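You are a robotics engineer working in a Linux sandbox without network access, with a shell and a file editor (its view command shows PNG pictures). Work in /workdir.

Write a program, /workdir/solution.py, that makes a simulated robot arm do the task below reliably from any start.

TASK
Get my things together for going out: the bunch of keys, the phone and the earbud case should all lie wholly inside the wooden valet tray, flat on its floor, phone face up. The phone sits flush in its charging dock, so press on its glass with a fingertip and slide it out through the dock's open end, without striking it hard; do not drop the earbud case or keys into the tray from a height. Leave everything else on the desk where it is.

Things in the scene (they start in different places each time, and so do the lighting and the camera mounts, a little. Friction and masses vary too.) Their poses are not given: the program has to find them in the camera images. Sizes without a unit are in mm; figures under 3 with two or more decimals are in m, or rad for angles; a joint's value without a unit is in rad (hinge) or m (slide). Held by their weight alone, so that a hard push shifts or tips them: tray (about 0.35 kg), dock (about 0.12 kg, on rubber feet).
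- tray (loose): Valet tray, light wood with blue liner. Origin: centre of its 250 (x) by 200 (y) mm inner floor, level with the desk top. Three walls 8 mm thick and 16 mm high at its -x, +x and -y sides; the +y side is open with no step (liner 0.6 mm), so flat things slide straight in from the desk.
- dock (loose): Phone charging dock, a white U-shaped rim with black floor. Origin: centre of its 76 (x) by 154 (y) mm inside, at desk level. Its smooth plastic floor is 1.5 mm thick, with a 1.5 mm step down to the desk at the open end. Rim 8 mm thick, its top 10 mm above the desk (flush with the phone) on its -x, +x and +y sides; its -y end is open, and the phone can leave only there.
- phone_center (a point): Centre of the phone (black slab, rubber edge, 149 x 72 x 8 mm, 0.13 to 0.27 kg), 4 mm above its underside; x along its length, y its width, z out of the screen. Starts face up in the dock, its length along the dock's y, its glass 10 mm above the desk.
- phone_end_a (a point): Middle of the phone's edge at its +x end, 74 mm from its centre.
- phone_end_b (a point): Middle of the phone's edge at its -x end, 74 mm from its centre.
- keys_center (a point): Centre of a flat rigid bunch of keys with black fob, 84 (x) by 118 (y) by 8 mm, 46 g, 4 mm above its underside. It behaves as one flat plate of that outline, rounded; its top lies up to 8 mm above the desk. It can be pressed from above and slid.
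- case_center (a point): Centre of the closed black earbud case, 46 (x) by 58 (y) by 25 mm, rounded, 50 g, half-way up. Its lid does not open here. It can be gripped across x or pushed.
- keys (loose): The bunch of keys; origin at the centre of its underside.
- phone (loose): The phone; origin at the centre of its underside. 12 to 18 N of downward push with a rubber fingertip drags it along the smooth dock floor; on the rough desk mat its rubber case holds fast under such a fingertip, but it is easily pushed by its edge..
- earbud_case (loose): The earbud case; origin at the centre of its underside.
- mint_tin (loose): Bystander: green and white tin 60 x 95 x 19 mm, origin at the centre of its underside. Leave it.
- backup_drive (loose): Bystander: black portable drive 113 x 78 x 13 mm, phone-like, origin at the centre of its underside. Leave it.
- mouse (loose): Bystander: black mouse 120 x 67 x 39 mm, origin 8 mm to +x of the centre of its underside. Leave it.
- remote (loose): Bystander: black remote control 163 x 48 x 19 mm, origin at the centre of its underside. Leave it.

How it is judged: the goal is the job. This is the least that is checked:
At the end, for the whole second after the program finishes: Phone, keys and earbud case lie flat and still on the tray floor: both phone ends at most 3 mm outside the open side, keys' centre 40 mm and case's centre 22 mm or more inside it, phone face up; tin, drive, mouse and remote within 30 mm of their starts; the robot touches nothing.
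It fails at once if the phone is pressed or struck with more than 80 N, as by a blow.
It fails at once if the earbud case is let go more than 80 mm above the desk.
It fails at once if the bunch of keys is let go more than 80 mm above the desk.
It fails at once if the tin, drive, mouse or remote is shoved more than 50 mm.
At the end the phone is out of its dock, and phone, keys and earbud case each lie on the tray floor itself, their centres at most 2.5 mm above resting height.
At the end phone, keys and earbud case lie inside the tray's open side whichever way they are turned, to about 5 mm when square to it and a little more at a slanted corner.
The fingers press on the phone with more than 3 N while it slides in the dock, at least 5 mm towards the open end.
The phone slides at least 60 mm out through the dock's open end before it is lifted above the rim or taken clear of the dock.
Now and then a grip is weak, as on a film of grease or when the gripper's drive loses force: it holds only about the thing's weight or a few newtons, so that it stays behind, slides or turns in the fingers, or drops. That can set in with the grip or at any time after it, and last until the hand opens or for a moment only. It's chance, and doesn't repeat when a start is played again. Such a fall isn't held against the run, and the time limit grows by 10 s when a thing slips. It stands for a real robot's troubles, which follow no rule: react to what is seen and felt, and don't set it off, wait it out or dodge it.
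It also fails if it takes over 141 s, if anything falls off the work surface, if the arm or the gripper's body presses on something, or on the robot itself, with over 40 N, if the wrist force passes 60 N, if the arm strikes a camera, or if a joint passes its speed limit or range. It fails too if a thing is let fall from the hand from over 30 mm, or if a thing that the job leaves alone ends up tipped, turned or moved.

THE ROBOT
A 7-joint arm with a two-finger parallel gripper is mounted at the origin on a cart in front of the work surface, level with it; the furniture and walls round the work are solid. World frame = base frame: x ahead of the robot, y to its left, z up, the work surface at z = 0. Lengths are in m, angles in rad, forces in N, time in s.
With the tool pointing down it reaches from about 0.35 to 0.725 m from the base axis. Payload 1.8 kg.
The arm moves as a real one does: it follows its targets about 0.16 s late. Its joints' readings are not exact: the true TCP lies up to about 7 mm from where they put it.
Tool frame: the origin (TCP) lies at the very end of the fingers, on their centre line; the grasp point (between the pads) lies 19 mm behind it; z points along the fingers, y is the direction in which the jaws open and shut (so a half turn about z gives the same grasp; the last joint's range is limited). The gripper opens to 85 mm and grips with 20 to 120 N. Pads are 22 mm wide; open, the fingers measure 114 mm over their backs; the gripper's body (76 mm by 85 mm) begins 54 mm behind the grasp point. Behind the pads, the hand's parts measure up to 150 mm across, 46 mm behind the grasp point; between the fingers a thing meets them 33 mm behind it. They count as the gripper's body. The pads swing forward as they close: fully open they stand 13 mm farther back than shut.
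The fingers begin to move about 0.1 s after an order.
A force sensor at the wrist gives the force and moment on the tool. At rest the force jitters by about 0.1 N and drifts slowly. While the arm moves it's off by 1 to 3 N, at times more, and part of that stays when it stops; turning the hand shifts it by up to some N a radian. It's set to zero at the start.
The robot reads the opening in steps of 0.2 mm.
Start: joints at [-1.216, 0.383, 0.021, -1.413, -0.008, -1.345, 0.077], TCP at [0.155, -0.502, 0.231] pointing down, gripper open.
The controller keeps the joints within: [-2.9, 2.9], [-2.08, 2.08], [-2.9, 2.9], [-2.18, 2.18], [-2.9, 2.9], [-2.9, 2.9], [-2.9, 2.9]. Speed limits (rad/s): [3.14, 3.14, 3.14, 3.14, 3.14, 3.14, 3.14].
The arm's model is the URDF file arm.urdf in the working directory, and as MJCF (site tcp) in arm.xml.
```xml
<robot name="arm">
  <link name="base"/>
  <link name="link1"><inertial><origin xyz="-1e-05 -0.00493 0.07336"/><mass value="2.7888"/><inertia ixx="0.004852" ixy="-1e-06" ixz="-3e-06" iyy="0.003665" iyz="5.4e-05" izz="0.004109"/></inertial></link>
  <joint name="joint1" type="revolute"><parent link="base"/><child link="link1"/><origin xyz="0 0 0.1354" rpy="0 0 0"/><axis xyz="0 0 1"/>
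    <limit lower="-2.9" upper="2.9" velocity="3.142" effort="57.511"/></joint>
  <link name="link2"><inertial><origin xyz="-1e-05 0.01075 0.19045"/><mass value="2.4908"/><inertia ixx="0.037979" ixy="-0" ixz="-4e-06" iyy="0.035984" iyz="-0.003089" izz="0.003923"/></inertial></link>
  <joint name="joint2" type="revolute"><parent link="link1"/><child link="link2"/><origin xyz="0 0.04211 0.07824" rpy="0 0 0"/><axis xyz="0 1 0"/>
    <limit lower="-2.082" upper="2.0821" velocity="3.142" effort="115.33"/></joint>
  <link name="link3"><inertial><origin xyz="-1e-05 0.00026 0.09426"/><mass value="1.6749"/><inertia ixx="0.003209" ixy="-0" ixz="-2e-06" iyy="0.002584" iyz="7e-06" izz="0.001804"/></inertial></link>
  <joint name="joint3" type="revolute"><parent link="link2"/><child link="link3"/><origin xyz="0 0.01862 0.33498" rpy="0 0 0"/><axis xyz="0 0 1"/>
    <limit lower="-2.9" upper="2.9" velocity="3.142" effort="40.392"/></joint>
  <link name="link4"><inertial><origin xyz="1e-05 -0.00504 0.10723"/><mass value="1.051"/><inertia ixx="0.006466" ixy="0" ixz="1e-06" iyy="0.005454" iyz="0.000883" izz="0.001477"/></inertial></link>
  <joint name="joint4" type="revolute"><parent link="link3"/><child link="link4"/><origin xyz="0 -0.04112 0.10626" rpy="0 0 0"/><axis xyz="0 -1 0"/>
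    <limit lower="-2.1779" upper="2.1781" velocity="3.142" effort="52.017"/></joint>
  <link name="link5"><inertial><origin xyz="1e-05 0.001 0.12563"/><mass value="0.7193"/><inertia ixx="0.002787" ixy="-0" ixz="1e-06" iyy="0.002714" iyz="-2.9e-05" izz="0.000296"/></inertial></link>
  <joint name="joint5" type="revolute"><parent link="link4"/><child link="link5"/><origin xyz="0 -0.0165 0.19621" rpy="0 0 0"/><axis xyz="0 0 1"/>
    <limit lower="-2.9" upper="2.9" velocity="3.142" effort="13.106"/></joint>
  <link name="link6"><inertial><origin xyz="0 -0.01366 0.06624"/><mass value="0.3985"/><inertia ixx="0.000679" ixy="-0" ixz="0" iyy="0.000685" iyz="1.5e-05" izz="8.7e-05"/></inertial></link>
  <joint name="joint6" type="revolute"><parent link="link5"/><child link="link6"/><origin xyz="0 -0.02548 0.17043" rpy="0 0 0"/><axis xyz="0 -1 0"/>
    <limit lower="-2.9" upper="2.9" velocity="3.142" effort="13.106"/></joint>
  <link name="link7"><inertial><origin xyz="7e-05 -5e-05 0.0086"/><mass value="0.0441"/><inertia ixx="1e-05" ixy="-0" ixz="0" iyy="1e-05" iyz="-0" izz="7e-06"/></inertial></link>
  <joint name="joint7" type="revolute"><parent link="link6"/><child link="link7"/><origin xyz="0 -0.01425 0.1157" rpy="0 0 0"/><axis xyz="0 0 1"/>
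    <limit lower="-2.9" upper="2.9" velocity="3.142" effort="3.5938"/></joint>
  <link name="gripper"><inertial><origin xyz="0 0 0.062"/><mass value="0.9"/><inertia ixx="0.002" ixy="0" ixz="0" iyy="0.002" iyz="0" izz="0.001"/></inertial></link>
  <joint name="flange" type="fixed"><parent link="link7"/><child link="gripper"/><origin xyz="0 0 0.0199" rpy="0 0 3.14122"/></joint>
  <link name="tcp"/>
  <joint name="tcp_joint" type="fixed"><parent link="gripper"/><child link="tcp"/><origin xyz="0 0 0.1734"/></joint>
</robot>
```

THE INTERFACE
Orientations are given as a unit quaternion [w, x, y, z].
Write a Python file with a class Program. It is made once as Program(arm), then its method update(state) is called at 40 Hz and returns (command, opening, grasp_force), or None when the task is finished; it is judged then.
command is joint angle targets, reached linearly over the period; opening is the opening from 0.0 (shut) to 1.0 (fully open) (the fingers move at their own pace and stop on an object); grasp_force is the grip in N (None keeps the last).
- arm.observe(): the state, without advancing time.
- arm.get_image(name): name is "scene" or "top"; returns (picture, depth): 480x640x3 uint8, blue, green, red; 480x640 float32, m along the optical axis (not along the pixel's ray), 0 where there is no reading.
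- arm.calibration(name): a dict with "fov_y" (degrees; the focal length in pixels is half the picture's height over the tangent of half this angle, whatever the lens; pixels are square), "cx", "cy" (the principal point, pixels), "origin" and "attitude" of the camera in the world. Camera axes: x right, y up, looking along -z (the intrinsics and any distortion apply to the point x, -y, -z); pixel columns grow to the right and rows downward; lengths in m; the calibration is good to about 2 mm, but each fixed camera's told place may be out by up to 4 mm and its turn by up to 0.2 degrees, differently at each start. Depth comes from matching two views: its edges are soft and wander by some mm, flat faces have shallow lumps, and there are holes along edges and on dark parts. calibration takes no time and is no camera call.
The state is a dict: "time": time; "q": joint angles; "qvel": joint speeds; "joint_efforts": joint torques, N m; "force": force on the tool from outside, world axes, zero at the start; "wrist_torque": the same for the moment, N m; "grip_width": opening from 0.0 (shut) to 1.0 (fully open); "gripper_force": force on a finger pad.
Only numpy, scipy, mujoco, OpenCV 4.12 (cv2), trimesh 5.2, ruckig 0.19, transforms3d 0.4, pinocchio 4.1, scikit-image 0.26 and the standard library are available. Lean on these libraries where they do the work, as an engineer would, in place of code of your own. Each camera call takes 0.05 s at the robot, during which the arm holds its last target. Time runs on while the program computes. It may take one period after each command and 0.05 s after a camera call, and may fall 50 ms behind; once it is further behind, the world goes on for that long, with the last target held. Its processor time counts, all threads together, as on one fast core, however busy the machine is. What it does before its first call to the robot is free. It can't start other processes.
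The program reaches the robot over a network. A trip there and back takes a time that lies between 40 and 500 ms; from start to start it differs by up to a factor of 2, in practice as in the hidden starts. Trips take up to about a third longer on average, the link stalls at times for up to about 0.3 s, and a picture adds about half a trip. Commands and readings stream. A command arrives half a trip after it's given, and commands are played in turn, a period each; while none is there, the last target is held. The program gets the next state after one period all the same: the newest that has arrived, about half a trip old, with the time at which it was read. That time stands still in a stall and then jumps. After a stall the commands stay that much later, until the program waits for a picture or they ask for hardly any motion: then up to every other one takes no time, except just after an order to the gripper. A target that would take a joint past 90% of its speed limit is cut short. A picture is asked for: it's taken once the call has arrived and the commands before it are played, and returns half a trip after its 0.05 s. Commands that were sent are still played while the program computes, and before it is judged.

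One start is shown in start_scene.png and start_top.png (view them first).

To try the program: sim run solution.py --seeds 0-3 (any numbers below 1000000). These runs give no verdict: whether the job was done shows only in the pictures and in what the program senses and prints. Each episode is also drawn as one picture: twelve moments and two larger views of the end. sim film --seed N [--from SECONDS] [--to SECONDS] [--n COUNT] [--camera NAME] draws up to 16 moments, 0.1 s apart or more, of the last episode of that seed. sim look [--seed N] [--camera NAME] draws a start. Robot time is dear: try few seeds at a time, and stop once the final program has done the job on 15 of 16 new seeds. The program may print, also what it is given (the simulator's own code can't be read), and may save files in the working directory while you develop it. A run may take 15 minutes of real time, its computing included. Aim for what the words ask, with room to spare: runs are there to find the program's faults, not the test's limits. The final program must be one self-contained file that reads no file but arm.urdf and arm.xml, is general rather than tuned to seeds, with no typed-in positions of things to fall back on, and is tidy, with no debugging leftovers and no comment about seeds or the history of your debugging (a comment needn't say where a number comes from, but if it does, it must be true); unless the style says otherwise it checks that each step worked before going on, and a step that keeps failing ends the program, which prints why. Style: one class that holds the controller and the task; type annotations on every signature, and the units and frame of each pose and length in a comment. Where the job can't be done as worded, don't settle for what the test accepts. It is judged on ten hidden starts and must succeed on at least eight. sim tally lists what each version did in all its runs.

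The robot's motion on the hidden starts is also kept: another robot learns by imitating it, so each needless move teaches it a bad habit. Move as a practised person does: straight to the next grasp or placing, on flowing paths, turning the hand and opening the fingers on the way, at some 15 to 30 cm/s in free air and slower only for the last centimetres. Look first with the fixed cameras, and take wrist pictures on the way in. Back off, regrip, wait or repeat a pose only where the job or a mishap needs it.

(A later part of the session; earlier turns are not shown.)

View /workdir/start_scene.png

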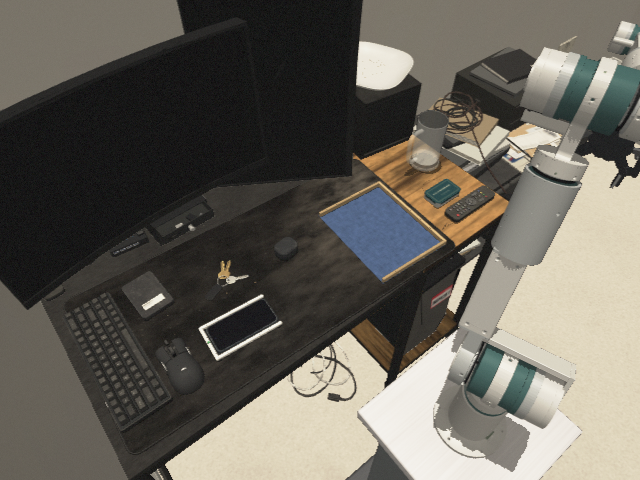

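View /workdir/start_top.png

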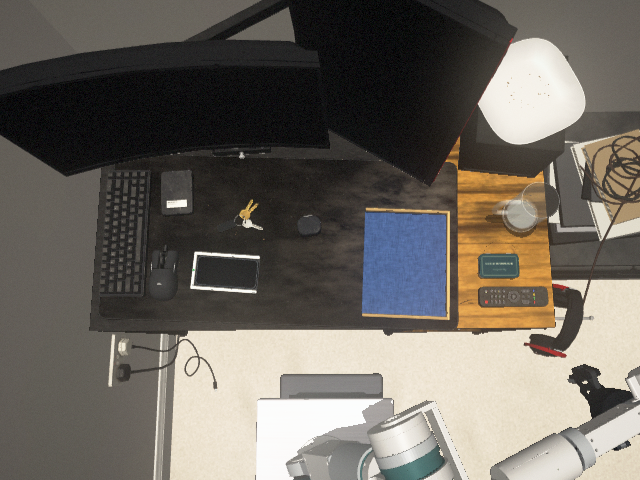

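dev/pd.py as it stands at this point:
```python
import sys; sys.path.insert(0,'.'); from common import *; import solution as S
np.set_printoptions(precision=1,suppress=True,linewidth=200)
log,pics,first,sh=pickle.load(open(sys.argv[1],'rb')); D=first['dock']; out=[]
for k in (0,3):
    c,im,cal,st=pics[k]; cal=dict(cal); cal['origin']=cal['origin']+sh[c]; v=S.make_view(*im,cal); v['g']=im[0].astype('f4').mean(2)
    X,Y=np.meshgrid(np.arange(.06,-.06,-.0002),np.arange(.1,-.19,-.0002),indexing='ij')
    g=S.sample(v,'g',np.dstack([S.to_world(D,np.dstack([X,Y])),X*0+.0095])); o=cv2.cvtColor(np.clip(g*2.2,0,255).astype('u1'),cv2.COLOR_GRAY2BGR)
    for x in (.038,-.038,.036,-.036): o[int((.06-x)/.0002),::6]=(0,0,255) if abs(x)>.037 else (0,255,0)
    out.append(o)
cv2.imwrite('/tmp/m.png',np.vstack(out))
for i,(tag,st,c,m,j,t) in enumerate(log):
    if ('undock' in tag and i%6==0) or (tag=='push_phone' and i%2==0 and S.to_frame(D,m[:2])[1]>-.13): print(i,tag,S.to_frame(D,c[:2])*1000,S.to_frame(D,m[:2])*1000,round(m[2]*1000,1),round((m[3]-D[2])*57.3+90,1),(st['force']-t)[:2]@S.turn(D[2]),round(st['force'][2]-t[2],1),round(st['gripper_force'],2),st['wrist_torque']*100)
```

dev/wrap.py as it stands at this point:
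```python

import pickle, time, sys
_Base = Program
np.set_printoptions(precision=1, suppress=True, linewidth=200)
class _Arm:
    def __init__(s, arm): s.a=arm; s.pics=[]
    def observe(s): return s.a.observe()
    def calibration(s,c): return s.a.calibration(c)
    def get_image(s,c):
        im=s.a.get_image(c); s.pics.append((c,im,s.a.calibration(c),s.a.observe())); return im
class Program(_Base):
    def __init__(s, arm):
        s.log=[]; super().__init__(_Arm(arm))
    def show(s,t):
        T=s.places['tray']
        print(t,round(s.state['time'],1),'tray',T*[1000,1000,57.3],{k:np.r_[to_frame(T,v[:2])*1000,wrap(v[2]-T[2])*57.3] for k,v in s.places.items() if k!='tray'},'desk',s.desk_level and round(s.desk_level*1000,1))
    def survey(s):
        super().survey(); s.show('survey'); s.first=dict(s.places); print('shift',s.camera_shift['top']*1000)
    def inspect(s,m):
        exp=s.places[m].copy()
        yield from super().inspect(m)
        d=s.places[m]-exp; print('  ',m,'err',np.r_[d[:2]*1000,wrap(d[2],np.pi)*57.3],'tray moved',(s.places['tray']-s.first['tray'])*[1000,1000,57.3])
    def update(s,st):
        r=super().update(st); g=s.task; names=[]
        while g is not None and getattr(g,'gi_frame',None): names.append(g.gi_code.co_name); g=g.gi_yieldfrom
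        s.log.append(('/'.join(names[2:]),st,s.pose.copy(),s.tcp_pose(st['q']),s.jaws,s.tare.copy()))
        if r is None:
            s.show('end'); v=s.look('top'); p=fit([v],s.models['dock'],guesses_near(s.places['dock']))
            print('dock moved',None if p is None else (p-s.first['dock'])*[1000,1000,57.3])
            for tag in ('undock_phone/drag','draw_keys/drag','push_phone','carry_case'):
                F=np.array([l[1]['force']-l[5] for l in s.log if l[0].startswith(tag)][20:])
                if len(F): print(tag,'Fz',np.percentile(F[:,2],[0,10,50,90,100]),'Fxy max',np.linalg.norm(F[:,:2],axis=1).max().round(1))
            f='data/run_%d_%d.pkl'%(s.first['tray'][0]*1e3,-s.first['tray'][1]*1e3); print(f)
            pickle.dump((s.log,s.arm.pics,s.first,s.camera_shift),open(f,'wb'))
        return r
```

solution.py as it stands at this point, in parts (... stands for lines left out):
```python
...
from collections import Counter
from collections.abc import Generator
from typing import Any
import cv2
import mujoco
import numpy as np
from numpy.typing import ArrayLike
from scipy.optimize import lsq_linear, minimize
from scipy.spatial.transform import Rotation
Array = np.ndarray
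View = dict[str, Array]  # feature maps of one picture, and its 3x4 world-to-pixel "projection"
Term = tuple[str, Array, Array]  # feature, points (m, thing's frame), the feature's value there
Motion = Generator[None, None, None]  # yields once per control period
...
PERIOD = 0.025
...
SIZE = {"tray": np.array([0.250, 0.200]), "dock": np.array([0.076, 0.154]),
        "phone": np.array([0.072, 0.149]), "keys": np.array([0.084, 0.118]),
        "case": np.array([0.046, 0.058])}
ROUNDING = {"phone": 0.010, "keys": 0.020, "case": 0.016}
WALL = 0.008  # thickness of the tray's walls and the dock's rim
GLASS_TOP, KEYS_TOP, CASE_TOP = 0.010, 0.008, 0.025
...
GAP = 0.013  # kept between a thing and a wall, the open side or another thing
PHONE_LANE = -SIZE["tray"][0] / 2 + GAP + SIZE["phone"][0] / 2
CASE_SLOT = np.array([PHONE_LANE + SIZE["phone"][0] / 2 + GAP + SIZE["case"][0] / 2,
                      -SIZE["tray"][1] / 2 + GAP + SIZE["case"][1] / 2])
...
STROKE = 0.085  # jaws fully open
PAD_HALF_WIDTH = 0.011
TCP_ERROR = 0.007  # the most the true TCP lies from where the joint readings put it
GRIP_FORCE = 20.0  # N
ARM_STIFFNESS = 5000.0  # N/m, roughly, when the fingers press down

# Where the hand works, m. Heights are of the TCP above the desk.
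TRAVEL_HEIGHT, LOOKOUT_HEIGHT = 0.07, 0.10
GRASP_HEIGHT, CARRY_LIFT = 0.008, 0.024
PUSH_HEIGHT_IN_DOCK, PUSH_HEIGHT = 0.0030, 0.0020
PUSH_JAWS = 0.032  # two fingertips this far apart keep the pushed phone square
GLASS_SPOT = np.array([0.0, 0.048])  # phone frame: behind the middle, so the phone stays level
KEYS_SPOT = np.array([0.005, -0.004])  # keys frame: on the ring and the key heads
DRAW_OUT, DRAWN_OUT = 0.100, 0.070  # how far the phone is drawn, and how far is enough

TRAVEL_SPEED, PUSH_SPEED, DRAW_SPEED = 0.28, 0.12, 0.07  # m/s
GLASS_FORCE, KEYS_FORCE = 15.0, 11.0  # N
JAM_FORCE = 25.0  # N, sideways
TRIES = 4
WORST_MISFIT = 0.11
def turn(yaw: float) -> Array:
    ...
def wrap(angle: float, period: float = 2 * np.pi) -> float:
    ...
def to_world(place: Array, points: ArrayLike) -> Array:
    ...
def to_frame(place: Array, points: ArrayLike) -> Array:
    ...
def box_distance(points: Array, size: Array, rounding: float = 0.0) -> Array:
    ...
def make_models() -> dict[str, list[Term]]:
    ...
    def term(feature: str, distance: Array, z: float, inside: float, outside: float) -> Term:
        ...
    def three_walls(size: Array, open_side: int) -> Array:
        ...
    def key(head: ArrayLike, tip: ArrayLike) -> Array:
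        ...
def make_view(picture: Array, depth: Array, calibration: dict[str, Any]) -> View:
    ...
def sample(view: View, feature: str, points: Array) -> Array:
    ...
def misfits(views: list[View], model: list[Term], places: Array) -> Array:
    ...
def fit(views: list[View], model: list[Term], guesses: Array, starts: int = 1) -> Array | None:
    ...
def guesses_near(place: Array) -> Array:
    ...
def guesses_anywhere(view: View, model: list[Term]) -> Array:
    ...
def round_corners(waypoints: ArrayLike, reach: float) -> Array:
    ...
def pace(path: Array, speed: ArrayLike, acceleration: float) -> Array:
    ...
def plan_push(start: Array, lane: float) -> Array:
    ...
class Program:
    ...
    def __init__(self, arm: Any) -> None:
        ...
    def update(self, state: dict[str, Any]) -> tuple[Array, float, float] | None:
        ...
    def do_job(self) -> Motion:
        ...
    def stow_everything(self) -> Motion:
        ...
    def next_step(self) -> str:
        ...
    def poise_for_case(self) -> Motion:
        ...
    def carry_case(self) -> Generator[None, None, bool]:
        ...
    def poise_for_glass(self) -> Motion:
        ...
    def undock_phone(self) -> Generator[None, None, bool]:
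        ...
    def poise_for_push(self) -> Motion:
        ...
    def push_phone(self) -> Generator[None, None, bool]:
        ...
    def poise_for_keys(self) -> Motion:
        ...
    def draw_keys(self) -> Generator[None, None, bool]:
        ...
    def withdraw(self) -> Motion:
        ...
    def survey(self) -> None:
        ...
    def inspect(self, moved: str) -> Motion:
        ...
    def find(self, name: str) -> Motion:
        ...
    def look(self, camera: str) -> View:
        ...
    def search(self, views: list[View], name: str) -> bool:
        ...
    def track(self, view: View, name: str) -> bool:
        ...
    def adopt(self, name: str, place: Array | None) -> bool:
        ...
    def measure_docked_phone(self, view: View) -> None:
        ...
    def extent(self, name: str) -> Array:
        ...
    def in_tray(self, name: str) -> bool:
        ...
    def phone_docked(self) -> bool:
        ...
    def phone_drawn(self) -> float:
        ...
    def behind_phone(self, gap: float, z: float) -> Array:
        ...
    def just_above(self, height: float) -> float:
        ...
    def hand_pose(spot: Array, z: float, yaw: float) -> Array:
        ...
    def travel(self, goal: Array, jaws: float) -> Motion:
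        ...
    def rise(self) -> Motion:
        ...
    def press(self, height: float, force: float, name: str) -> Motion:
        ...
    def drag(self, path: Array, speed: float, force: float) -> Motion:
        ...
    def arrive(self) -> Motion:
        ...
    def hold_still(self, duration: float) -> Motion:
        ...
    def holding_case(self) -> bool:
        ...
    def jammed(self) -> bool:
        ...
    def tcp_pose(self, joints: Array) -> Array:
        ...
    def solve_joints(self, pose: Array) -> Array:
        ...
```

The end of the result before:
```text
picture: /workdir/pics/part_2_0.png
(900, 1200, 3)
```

```bash
cd /workdir; python -c "
import cv2,numpy as np
a=cv2.imread('pics/part_1_0.png'); o=[]
for k in range(2,16):
    t=a[225*(k//4):,300*(k%4):][120:180,90:170]; g=t[28:,:30].astype(float).mean(2); w=np.clip(g-70,0,None)
    print(round(16.8+.1*k,1), np.where(w.max(0)>20)[0].min())
    o.append(cv2.resize((255*(t/255)**.55).astype('u1'),None,fx=6,fy=6,interpolation=cv2.INTER_CUBIC))
o=o[2:]
cv2.imwrite('/tmp/m.png',np.vstack([np.hstack(o[i:i+4]) for i in (0,4,8)]))"
```

View /tmp/m.png

```text
17.0 8
17.1 8
17.2 8
17.3 8
17.4 8
17.5 9
17.6 10
17.7 11
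17.8 12
17.9 14
18.0 15
18.1 16
18.2 16
18.3 16
```

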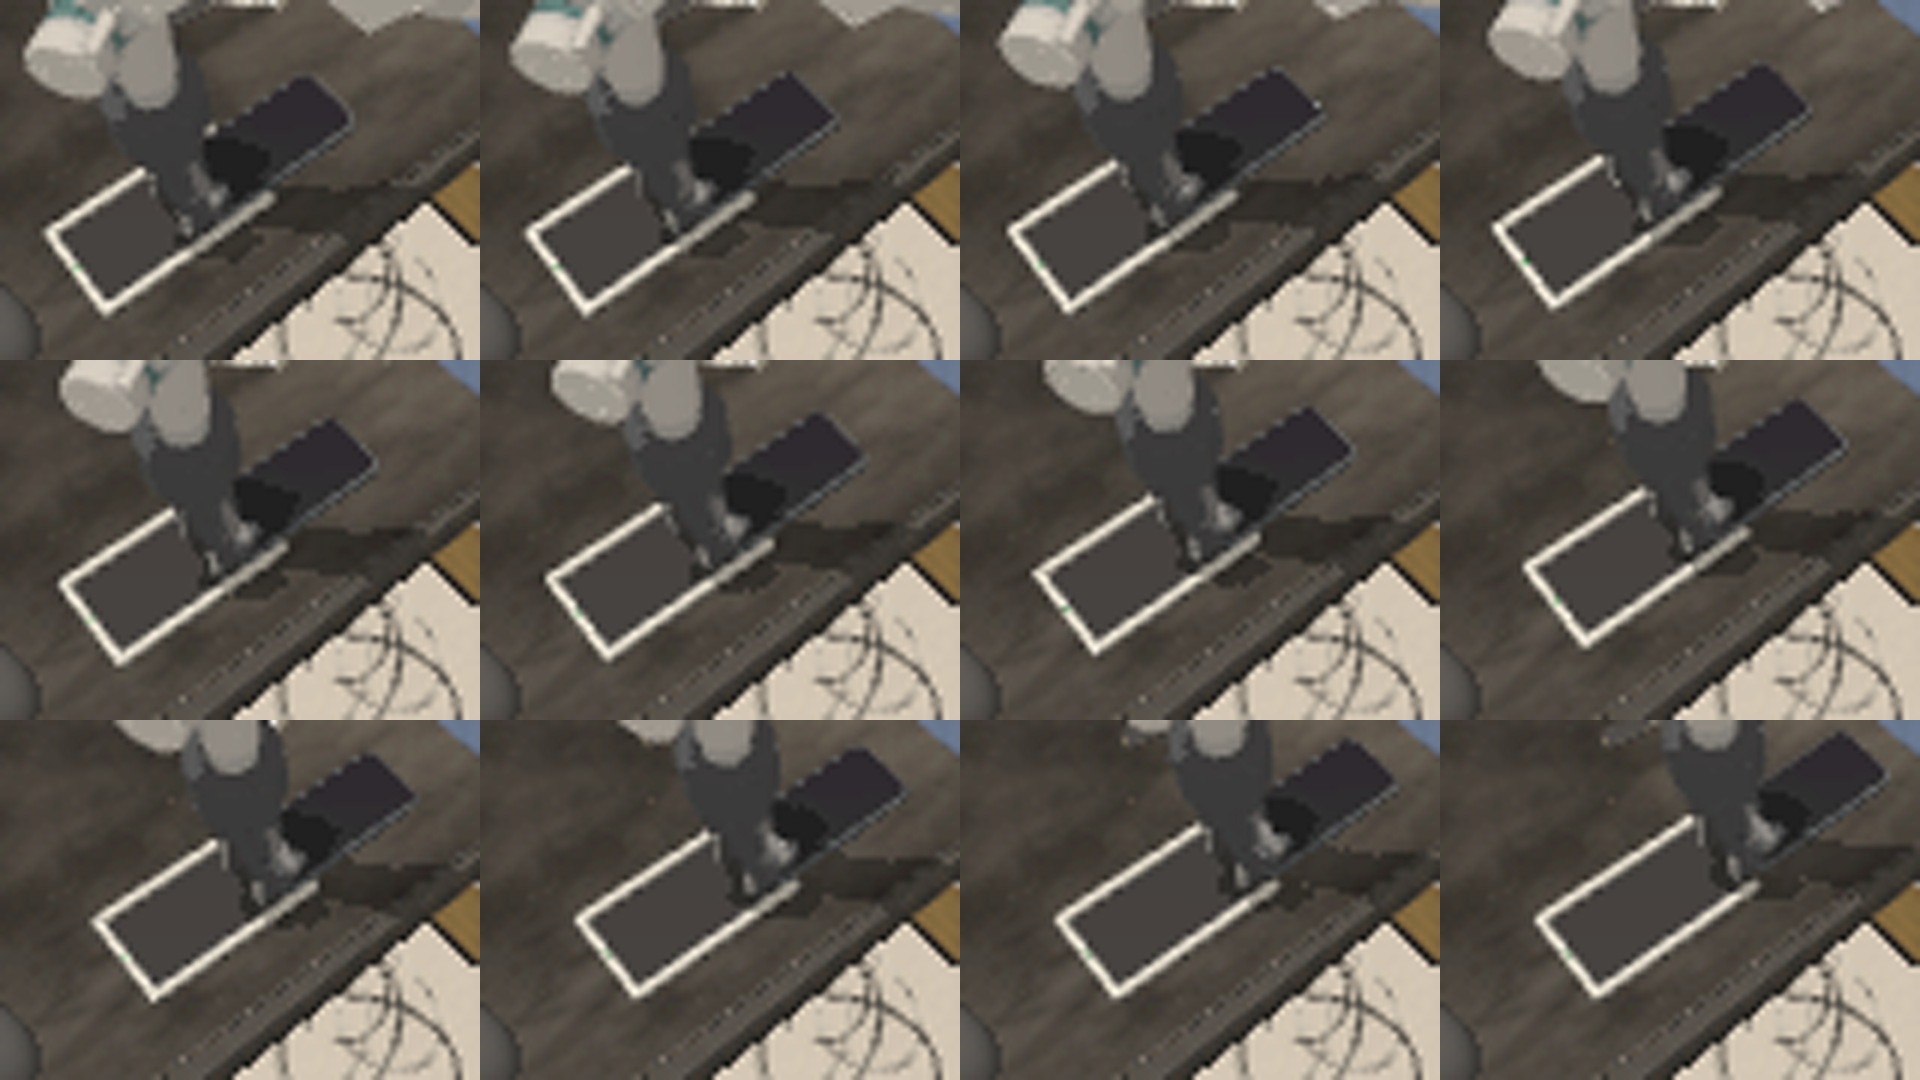

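```bash
cd /workdir; cat > dev/toy.py <<'E'
import mujoco, numpy as np
def run(mu_floor=.28,mu_dock=.4,mu_rim=.6,mu_mat=.4,v=.1,cone='elliptic',imp=10,dt=.002,mass=.15,off=-.005,yaw=.012,rise=.0017,jaw=.02,out=.095):
    x=f'''<mujoco><compiler angle="radian"/><option timestep="{dt}" cone="{cone}" impratio="{imp}" integrator="implicitfast"/><default><geom solref=".005 1" solimp=".95 .99 .001"/></default><worldbody><geom type="box" size="1 1 .02" pos="0 0 -.02" friction=".01"/>
    <body name="d"><freejoint/><geom type="box" size=".038 .077 .00075" pos="0 0 .00078" mass=".06" friction="{mu_floor}" priority="1"/>
    <geom type="box" size=".004 .077 .005" pos=".042 0 .005" mass=".02" friction="{mu_dock}"/><geom type="box" size=".004 .077 .005" pos="-.042 0 .005" mass=".02" friction="{mu_dock}"/><geom type="box" size=".046 .004 .005" pos="0 .081 .005" mass=".02" friction="{mu_dock}"/></body>
    <body pos="0 {-out} .0056" euler="0 0 {yaw}"><freejoint/><geom type="box" size=".036 .0745 .004" mass="{mass}" friction="{mu_mat}"/></body>
    <body pos="{off} {-out+.0745+.013} .012"><joint type="slide" axis="0 1 0" damping="300"/><joint type="slide" axis="0 0 1" damping="300"/><geom type="box" size=".004 .011 .01" pos="{jaw} 0 0" friction="1" mass=".5" priority="2"/><geom type="box" size=".004 .011 .01" pos="{-jaw} 0 0" friction="1" mass=".5" priority="2"/></body></worldbody>
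    <actuator><position joint="a" kp="20000"/><position joint="b" kp="20000"/></actuator></mujoco>'''.replace('<joint type="slide" axis="0 1 0"','<joint name="a" type="slide" axis="0 1 0"').replace('<joint type="slide" axis="0 0 1"','<joint name="b" type="slide" axis="0 0 1"')
    m=mujoco.MjModel.from_xml_string(x); d=mujoco.MjData(m)
    while d.time<.3+.11/v:
        s=max(0,d.time-.3)*v; d.ctrl[:]=[-s,.0005+rise*min(1,s/.03)]; mujoco.mj_step(m,d)
    return (d.qpos[:2]*1000).round(1)
for cone,imp in (('elliptic',10),('elliptic',1),('pyramidal',1)):
  for dt in (.002,.001):
    print(cone,imp,dt,[ (v,mu,run(v=v,cone=cone,imp=imp,dt=dt,mu_dock=mu)) for v in (.1,.03) for mu in (.3,.8)])
E
python dev/toy.py
```

```text
elliptic 10 0.002 [(0.1, 0.3, array([ 0., -0.])), (0.1, 0.8, array([ 0., -0.])), (0.03, 0.3, array([-0., -0.])), (0.03, 0.8, array([-0., -0.]))]
elliptic 10 0.001 [(0.1, 0.3, array([ 0., -0.])), (0.1, 0.8, array([ 0., -0.])), (0.03, 0.3, array([-0., -0.])), (0.03, 0.8, array([-0., -0.]))]
elliptic 1 0.002 [(0.1, 0.3, array([-0., -0.])), (0.1, 0.8, array([-0., -0.])), (0.03, 0.3, array([-0. , -0.1])), (0.03, 0.8, array([-0. , -0.1]))]
elliptic 1 0.001 [(0.1, 0.3, array([-0., -0.])), (0.1, 0.8, array([ 0., -0.])), (0.03, 0.3, array([-0. , -0.1])), (0.03, 0.8, array([-0. , -0.1]))]
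pyramidal 1 0.002 [(0.1, 0.3, array([-0., -0.])), (0.1, 0.8, array([ 0., -0.])), (0.03, 0.3, array([-0. , -0.2])), (0.03, 0.8, array([ 0. , -0.1]))]
pyramidal 1 0.001 [(0.1, 0.3, array([ 0. , -0.1])), (0.1, 0.8, array([ 0., -0.])), (0.03, 0.3, array([-0. , -0.1])), (0.03, 0.8, array([ 0. , -0.1]))]
```

```bash
cd /workdir; cat > dev/exp2_tail.py <<'E'
    def stow_everything(s):
        s.places['case']=np.r_[to_world(s.places['tray'],CASE_SLOT),0]
        yield from s.poise_for_glass(); yield from s.hold_still(.3); yield from s.undock_phone(); yield from s.poise_for_push(); yield from s.inspect('phone')
        yield from s.push_phone()
        yield from s.travel(s.pose+[0,-.03,.05,0],0.)
E
mk(){ n=$1; shift; sed "$@" solution.py > /tmp/s.py; cat /tmp/s.py dev/wrap.py dev/exp2_tail.py | sed "s#data/run_%d_%d#data/$n""_%d_%d#" > dev/exp2_$n.py; sim run dev/exp2_$n.py --seeds 0 | grep -E "dock moved|Fz|peaks|data/|rror"; }
mk jaws -e 's/^PUSH_JAWS = 0.032/PUSH_JAWS = 0.016/'
mk high -e 's/PUSH_HEIGHT = 0.0030, 0.0020/PUSH_HEIGHT = 0.0055, 0.0020/'
python dev/pd.py data/jaws_476_181.pkl | grep push | awk 'NR>18'; python dev/pd.py data/high_476_181.pkl | grep push | awk 'NR>18'
```

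```text
  peaks (forces smoothed over 0.04 s; joint_speed as a share of its limit): {'wrist_N': 21.16, 'joint_speed': 0.32}
    dock moved None
    undock_phone/drag Fz [15.5 15.9 17.  19.6 20.6] Fxy max 7.3
    push_phone Fz [-2.6 -1.2  0.2  1.1  2.3] Fxy max 3.2
    data/jaws_476_181.pkl
  peaks (forces smoothed over 0.04 s; joint_speed as a share of its limit): {'wrist_N': 21.15, 'joint_speed': 0.32}
    dock moved None
    undock_phone/drag Fz [15.3 16.  16.8 20.  20.6] Fxy max 7.0
    push_phone Fz [-2.9 -1.4  0.1  1.   2.6] Fxy max 2.2
    data/high_476_181.pkl
356 push_phone [  0.  -36.7] [ 0.1 -8.2] 6.9 0.0 [ 0.6 -0.2] 0.1 0.0 [ 0.7 -4.5 -0.7]
358 push_phone [  0.  -40.8] [ -0.1 -10.4] 6.1 0.0 [-0.5 -0.3] 0.4 0.0 [-0.1 -5.1  0.2]
360 push_phone [  0.  -45.2] [ -0.3 -12.3] 5.5 0.3 [-0.1  1. ] 2.3 0.99 [27.3  0.2  0.5]
362 push_phone [  0.  -49.8] [ -0.3 -14.6] 5.5 0.2 [0.3 3.2] 0.4 0.03 [25.9 -8.3 -1.5]
364 push_phone [  0.  -54.8] [ -0.3 -17.8] 5.5 0.2 [0.6 1.7] -0.2 0.2 [22.1 -7.6  0.2]
366 push_phone [  0.  -60.2] [ -0.5 -20.5] 5.5 0.2 [0.7 1.3] -0.3 0.74 [23.8 -9.3  1.4]
368 push_phone [  0.  -65.9] [ -0.7 -23.8] 5.6 0.2 [0.6 0.6] -0.6 0.38 [15.1 -5.9  0.1]
370 push_phone [  0.  -71.8] [ -0.7 -26.8] 5.6 0.1 [0.7 1.1] -0.8 0.39 [16.2 -6.2 -1.1]
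372 push_phone [  0.1 -77.8] [ -0.6 -30.2] 5.8 0.1 [0.2 0.3] -1.4 0.39 [17.3 -4.  -0.3]
374 push_phone [  0.1 -83.8] [ -0.5 -35. ] 6.1 0.1 [-1.   1.3] -1.3 0.4 [16.  -3.4 -1.3]
376 push_phone [  0.1 -89.8] [ -0.2 -38.7] 6.3 0.1 [0.3 1.2] -0.8 0.38 [14.3 -5.9 -0.9]
378 push_phone [  0.1 -95.8] [ -0.2 -41.7] 6.4 0.1 [-0.2  1.1] -0.5 0.41 [17.1 -4.8  1.9]
380 push_phone [   0.1 -101.8] [ -0.2 -45.7] 6.6 0.0 [-0.4  0.5] -0.8 0.42 [18.9 -6.  -0. ]
382 push_phone [   0.1 -107.8] [ -0.1 -50.3] 6.6 0.0 [-0.1  0.6] -0.9 0.4 [17.3 -5.1  0.2]
384 push_phone [   0.1 -113.8] [ -0.1 -55.2] 6.7 0.0 [ 0.2 -0.1] -2.2 0.41 [17.1 -5.9 -0.5]
386 push_phone [   0.  -119.8] [ -0.1 -57.8] 6.7 0.0 [0.2 0.2] -2.3 0.41 [18.  -6.6  0.1]
388 push_phone [  -0.  -125.8] [ -0.1 -57.8] 6.7 0.0 [0.2 0.2] -2.3 0.41 [18.  -6.6  0.1]
390 push_phone [  -0.1 -131.8] [  0.  -63.2] 6.8 0.0 [-0.1  1.6] -2.6 0.41 [15.1 -5.7  0.6]
392 push_phone [  -0.2 -137.8] [  0.1 -70.9] 6.8 -0.0 [-0.4  0.6] -0.6 0.4 [16.7 -5.5  0.8]
394 push_phone [  -0.3 -143.8] [  0.2 -76.8] 6.8 -0.0 [-0.4  0.4] -0.7 0.4 [16.4 -5.9  0.7]
396 push_phone [  -0.4 -149.8] [  0.4 -90.6] 6.7 -0.1 [0.5 0.4] 0.9 0.51 [20.5 -4.8 -1.2]
398 push_phone [  -0.5 -155.8] [  0.4 -93.5] 6.6 -0.1 [0.6 0. ] 0.3 0.55 [19.7 -4.7  2.4]
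400 push_phone [  -0.7 -161.8] [  0.5 -99.4] 6.5 -0.2 [-0.   1.4] 0.7 0.61 [21.8 -7.   0.5]
402 push_phone [  -0.8 -167.8] [   0.6 -105.3] 6.4 -0.2 [-0.1  0.6] 1.1 0.62 [21.9 -8.5  0.7]
404 push_phone [  -1.  -173.8] [   0.5 -112.8] 6.2 -0.1 [1.  0.6] 1.1 0.25 [ 9.3 -6.   1.4]
406 push_phone [  -1.2 -179.8] [   0.5 -119.4] 6.1 -0.2 [1.5 0.1] -0.7 0.1 [ 5.3 -6.  -0.2]
408 push_phone [  -1.4 -185.8] [   0.3 -125.6] 6.0 -0.2 [ 0.1 -0.1] -0.6 0.26 [ 8.3 -8.   1.5]
358 push_phone [  0. -42.] [ -0.4 -10.9] 8.1 0.1 [ 0.6 -0.6] -0.0 0.0 [-0.4 -6.   1.2]
360 push_phone [  0.  -46.5] [ -0.7 -13.7] 7.5 0.0 [-0.8 -0.8] 0.0 0.0 [ 1.9 -5.3  0.7]
362 push_phone [  0.  -51.2] [ -0.6 -16.4] 7.6 0.0 [ 0.1 -2.1] 0.1 1.18 [16.5 -4.   1. ]
364 push_phone [  0.  -56.3] [ -0.7 -18.7] 7.8 0.1 [-0.   0.6] -0.4 0.35 [15.6 -7.2  0.4]
366 push_phone [  0.  -61.7] [ -0.8 -21.7] 8.0 0.2 [0.1 0.1] -1.5 0.42 [17.9 -5.3  0.7]
368 push_phone [  0.  -67.6] [ -0.6 -24.6] 8.2 0.2 [0.2 0.1] -0.8 0.39 [16.2 -5.6  1.3]
370 push_phone [  0.  -73.6] [ -0.4 -27.9] 8.5 0.2 [0.3 0.1] -0.4 0.4 [13.7 -5.2  0.9]
372 push_phone [  0.1 -79.6] [ -0.4 -30.7] 8.7 0.2 [0.5 0.9] -1.4 0.41 [16.5 -5.2  0.9]
374 push_phone [  0.1 -85.2] [ -0.3 -34.5] 8.9 0.2 [-0.6 -0.1] -1.2 0.4 [16.9 -2.6 -0.2]
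376 push_phone [  0.1 -90.2] [ -0.1 -40. ] 9.1 0.1 [-0.7  1. ] -1.7 0.4 [16.5 -4.6  1.1]
378 push_phone [  0.1 -95.4] [ -0. -44.] 9.2 0.2 [-0.3  1.4] -0.7 0.38 [14.9 -5.1  1. ]
380 push_phone [   0.1 -101.2] [ -0.  -47.2] 9.2 0.2 [-0.6  0.9] -0.5 0.41 [18.7 -5.4  1.3]
382 push_phone [   0.1 -107.1] [ -0.1 -51.7] 9.3 0.2 [-1.1  0.4] -1.0 0.42 [18.9 -5.7  0.1]
384 push_phone [   0.1 -112.4] [  0.  -56.7] 9.3 0.2 [0.1 0. ] -0.9 0.4 [16.3 -6.5  0.8]
386 push_phone [   0. -118.] [  0.1 -62.1] 9.3 0.2 [ 0.2 -0.5] -2.6 0.4 [17.  -7.1  2.1]
388 push_phone [  -0. -124.] [  0.1 -63.9] 9.3 0.2 [ 0.1 -0.2] -2.4 0.4 [16.6 -5.  -0.4]
390 push_phone [  -0.1 -130. ] [  0.1 -64.8] 9.3 0.2 [0.  0.1] -2.2 0.4 [17.8 -6.5  0. ]
392 push_phone [  -0.2 -136. ] [  0.1 -70.6] 9.3 0.1 [0.  0.4] -2.9 0.39 [15.6 -4.6  0.4]
394 push_phone [  -0.3 -142. ] [  0.3 -78.4] 9.3 0.0 [-0.5  0.7] -0.8 0.4 [14.4 -6.9  0.8]
396 push_phone [  -0.4 -148. ] [  0.4 -83.8] 9.1 -0.0 [-0.6  0.1] 0.5 0.54 [18.5 -4.3  2.7]
398 push_phone [  -0.5 -154. ] [  0.8 -95.9] 8.1 -0.1 [1.1 0.5] 1.9 0.77 [26.2 -6.   0.5]
400 push_phone [  -0.6 -160. ] [  0.8 -98.9] 7.8 -0.1 [0.3 0.5] 1.9 0.74 [24.4 -7.5  2.1]
402 push_phone [  -0.8 -166. ] [   0.7 -104.9] 7.1 -0.1 [-0.3  0.2] 0.9 0.3 [11.5 -7.7  1. ]
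404 push_phone [  -0.9 -172. ] [   0.4 -112. ] 6.5 -0.1 [-1.1 -0.2] 0.4 0.25 [ 9.8 -6.7  1.8]
406 push_phone [  -1.1 -178. ] [   0.2 -117.9] 6.1 -0.2 [1.1 0.2] 1.0 0.28 [10.3 -8.6  2.1]
408 push_phone [  -1.3 -184. ] [   0.2 -123.7] 6.0 -0.2 [0.3 0.2] -0.1 0.29 [13.1 -5.6  0.6]
410 push_phone [  -1.5 -190. ] [   0.2 -129.6] 6.0 -0.2 [ 0.1 -0.4] -0.3 0.28 [ 9.4 -7.2  0.3]
```

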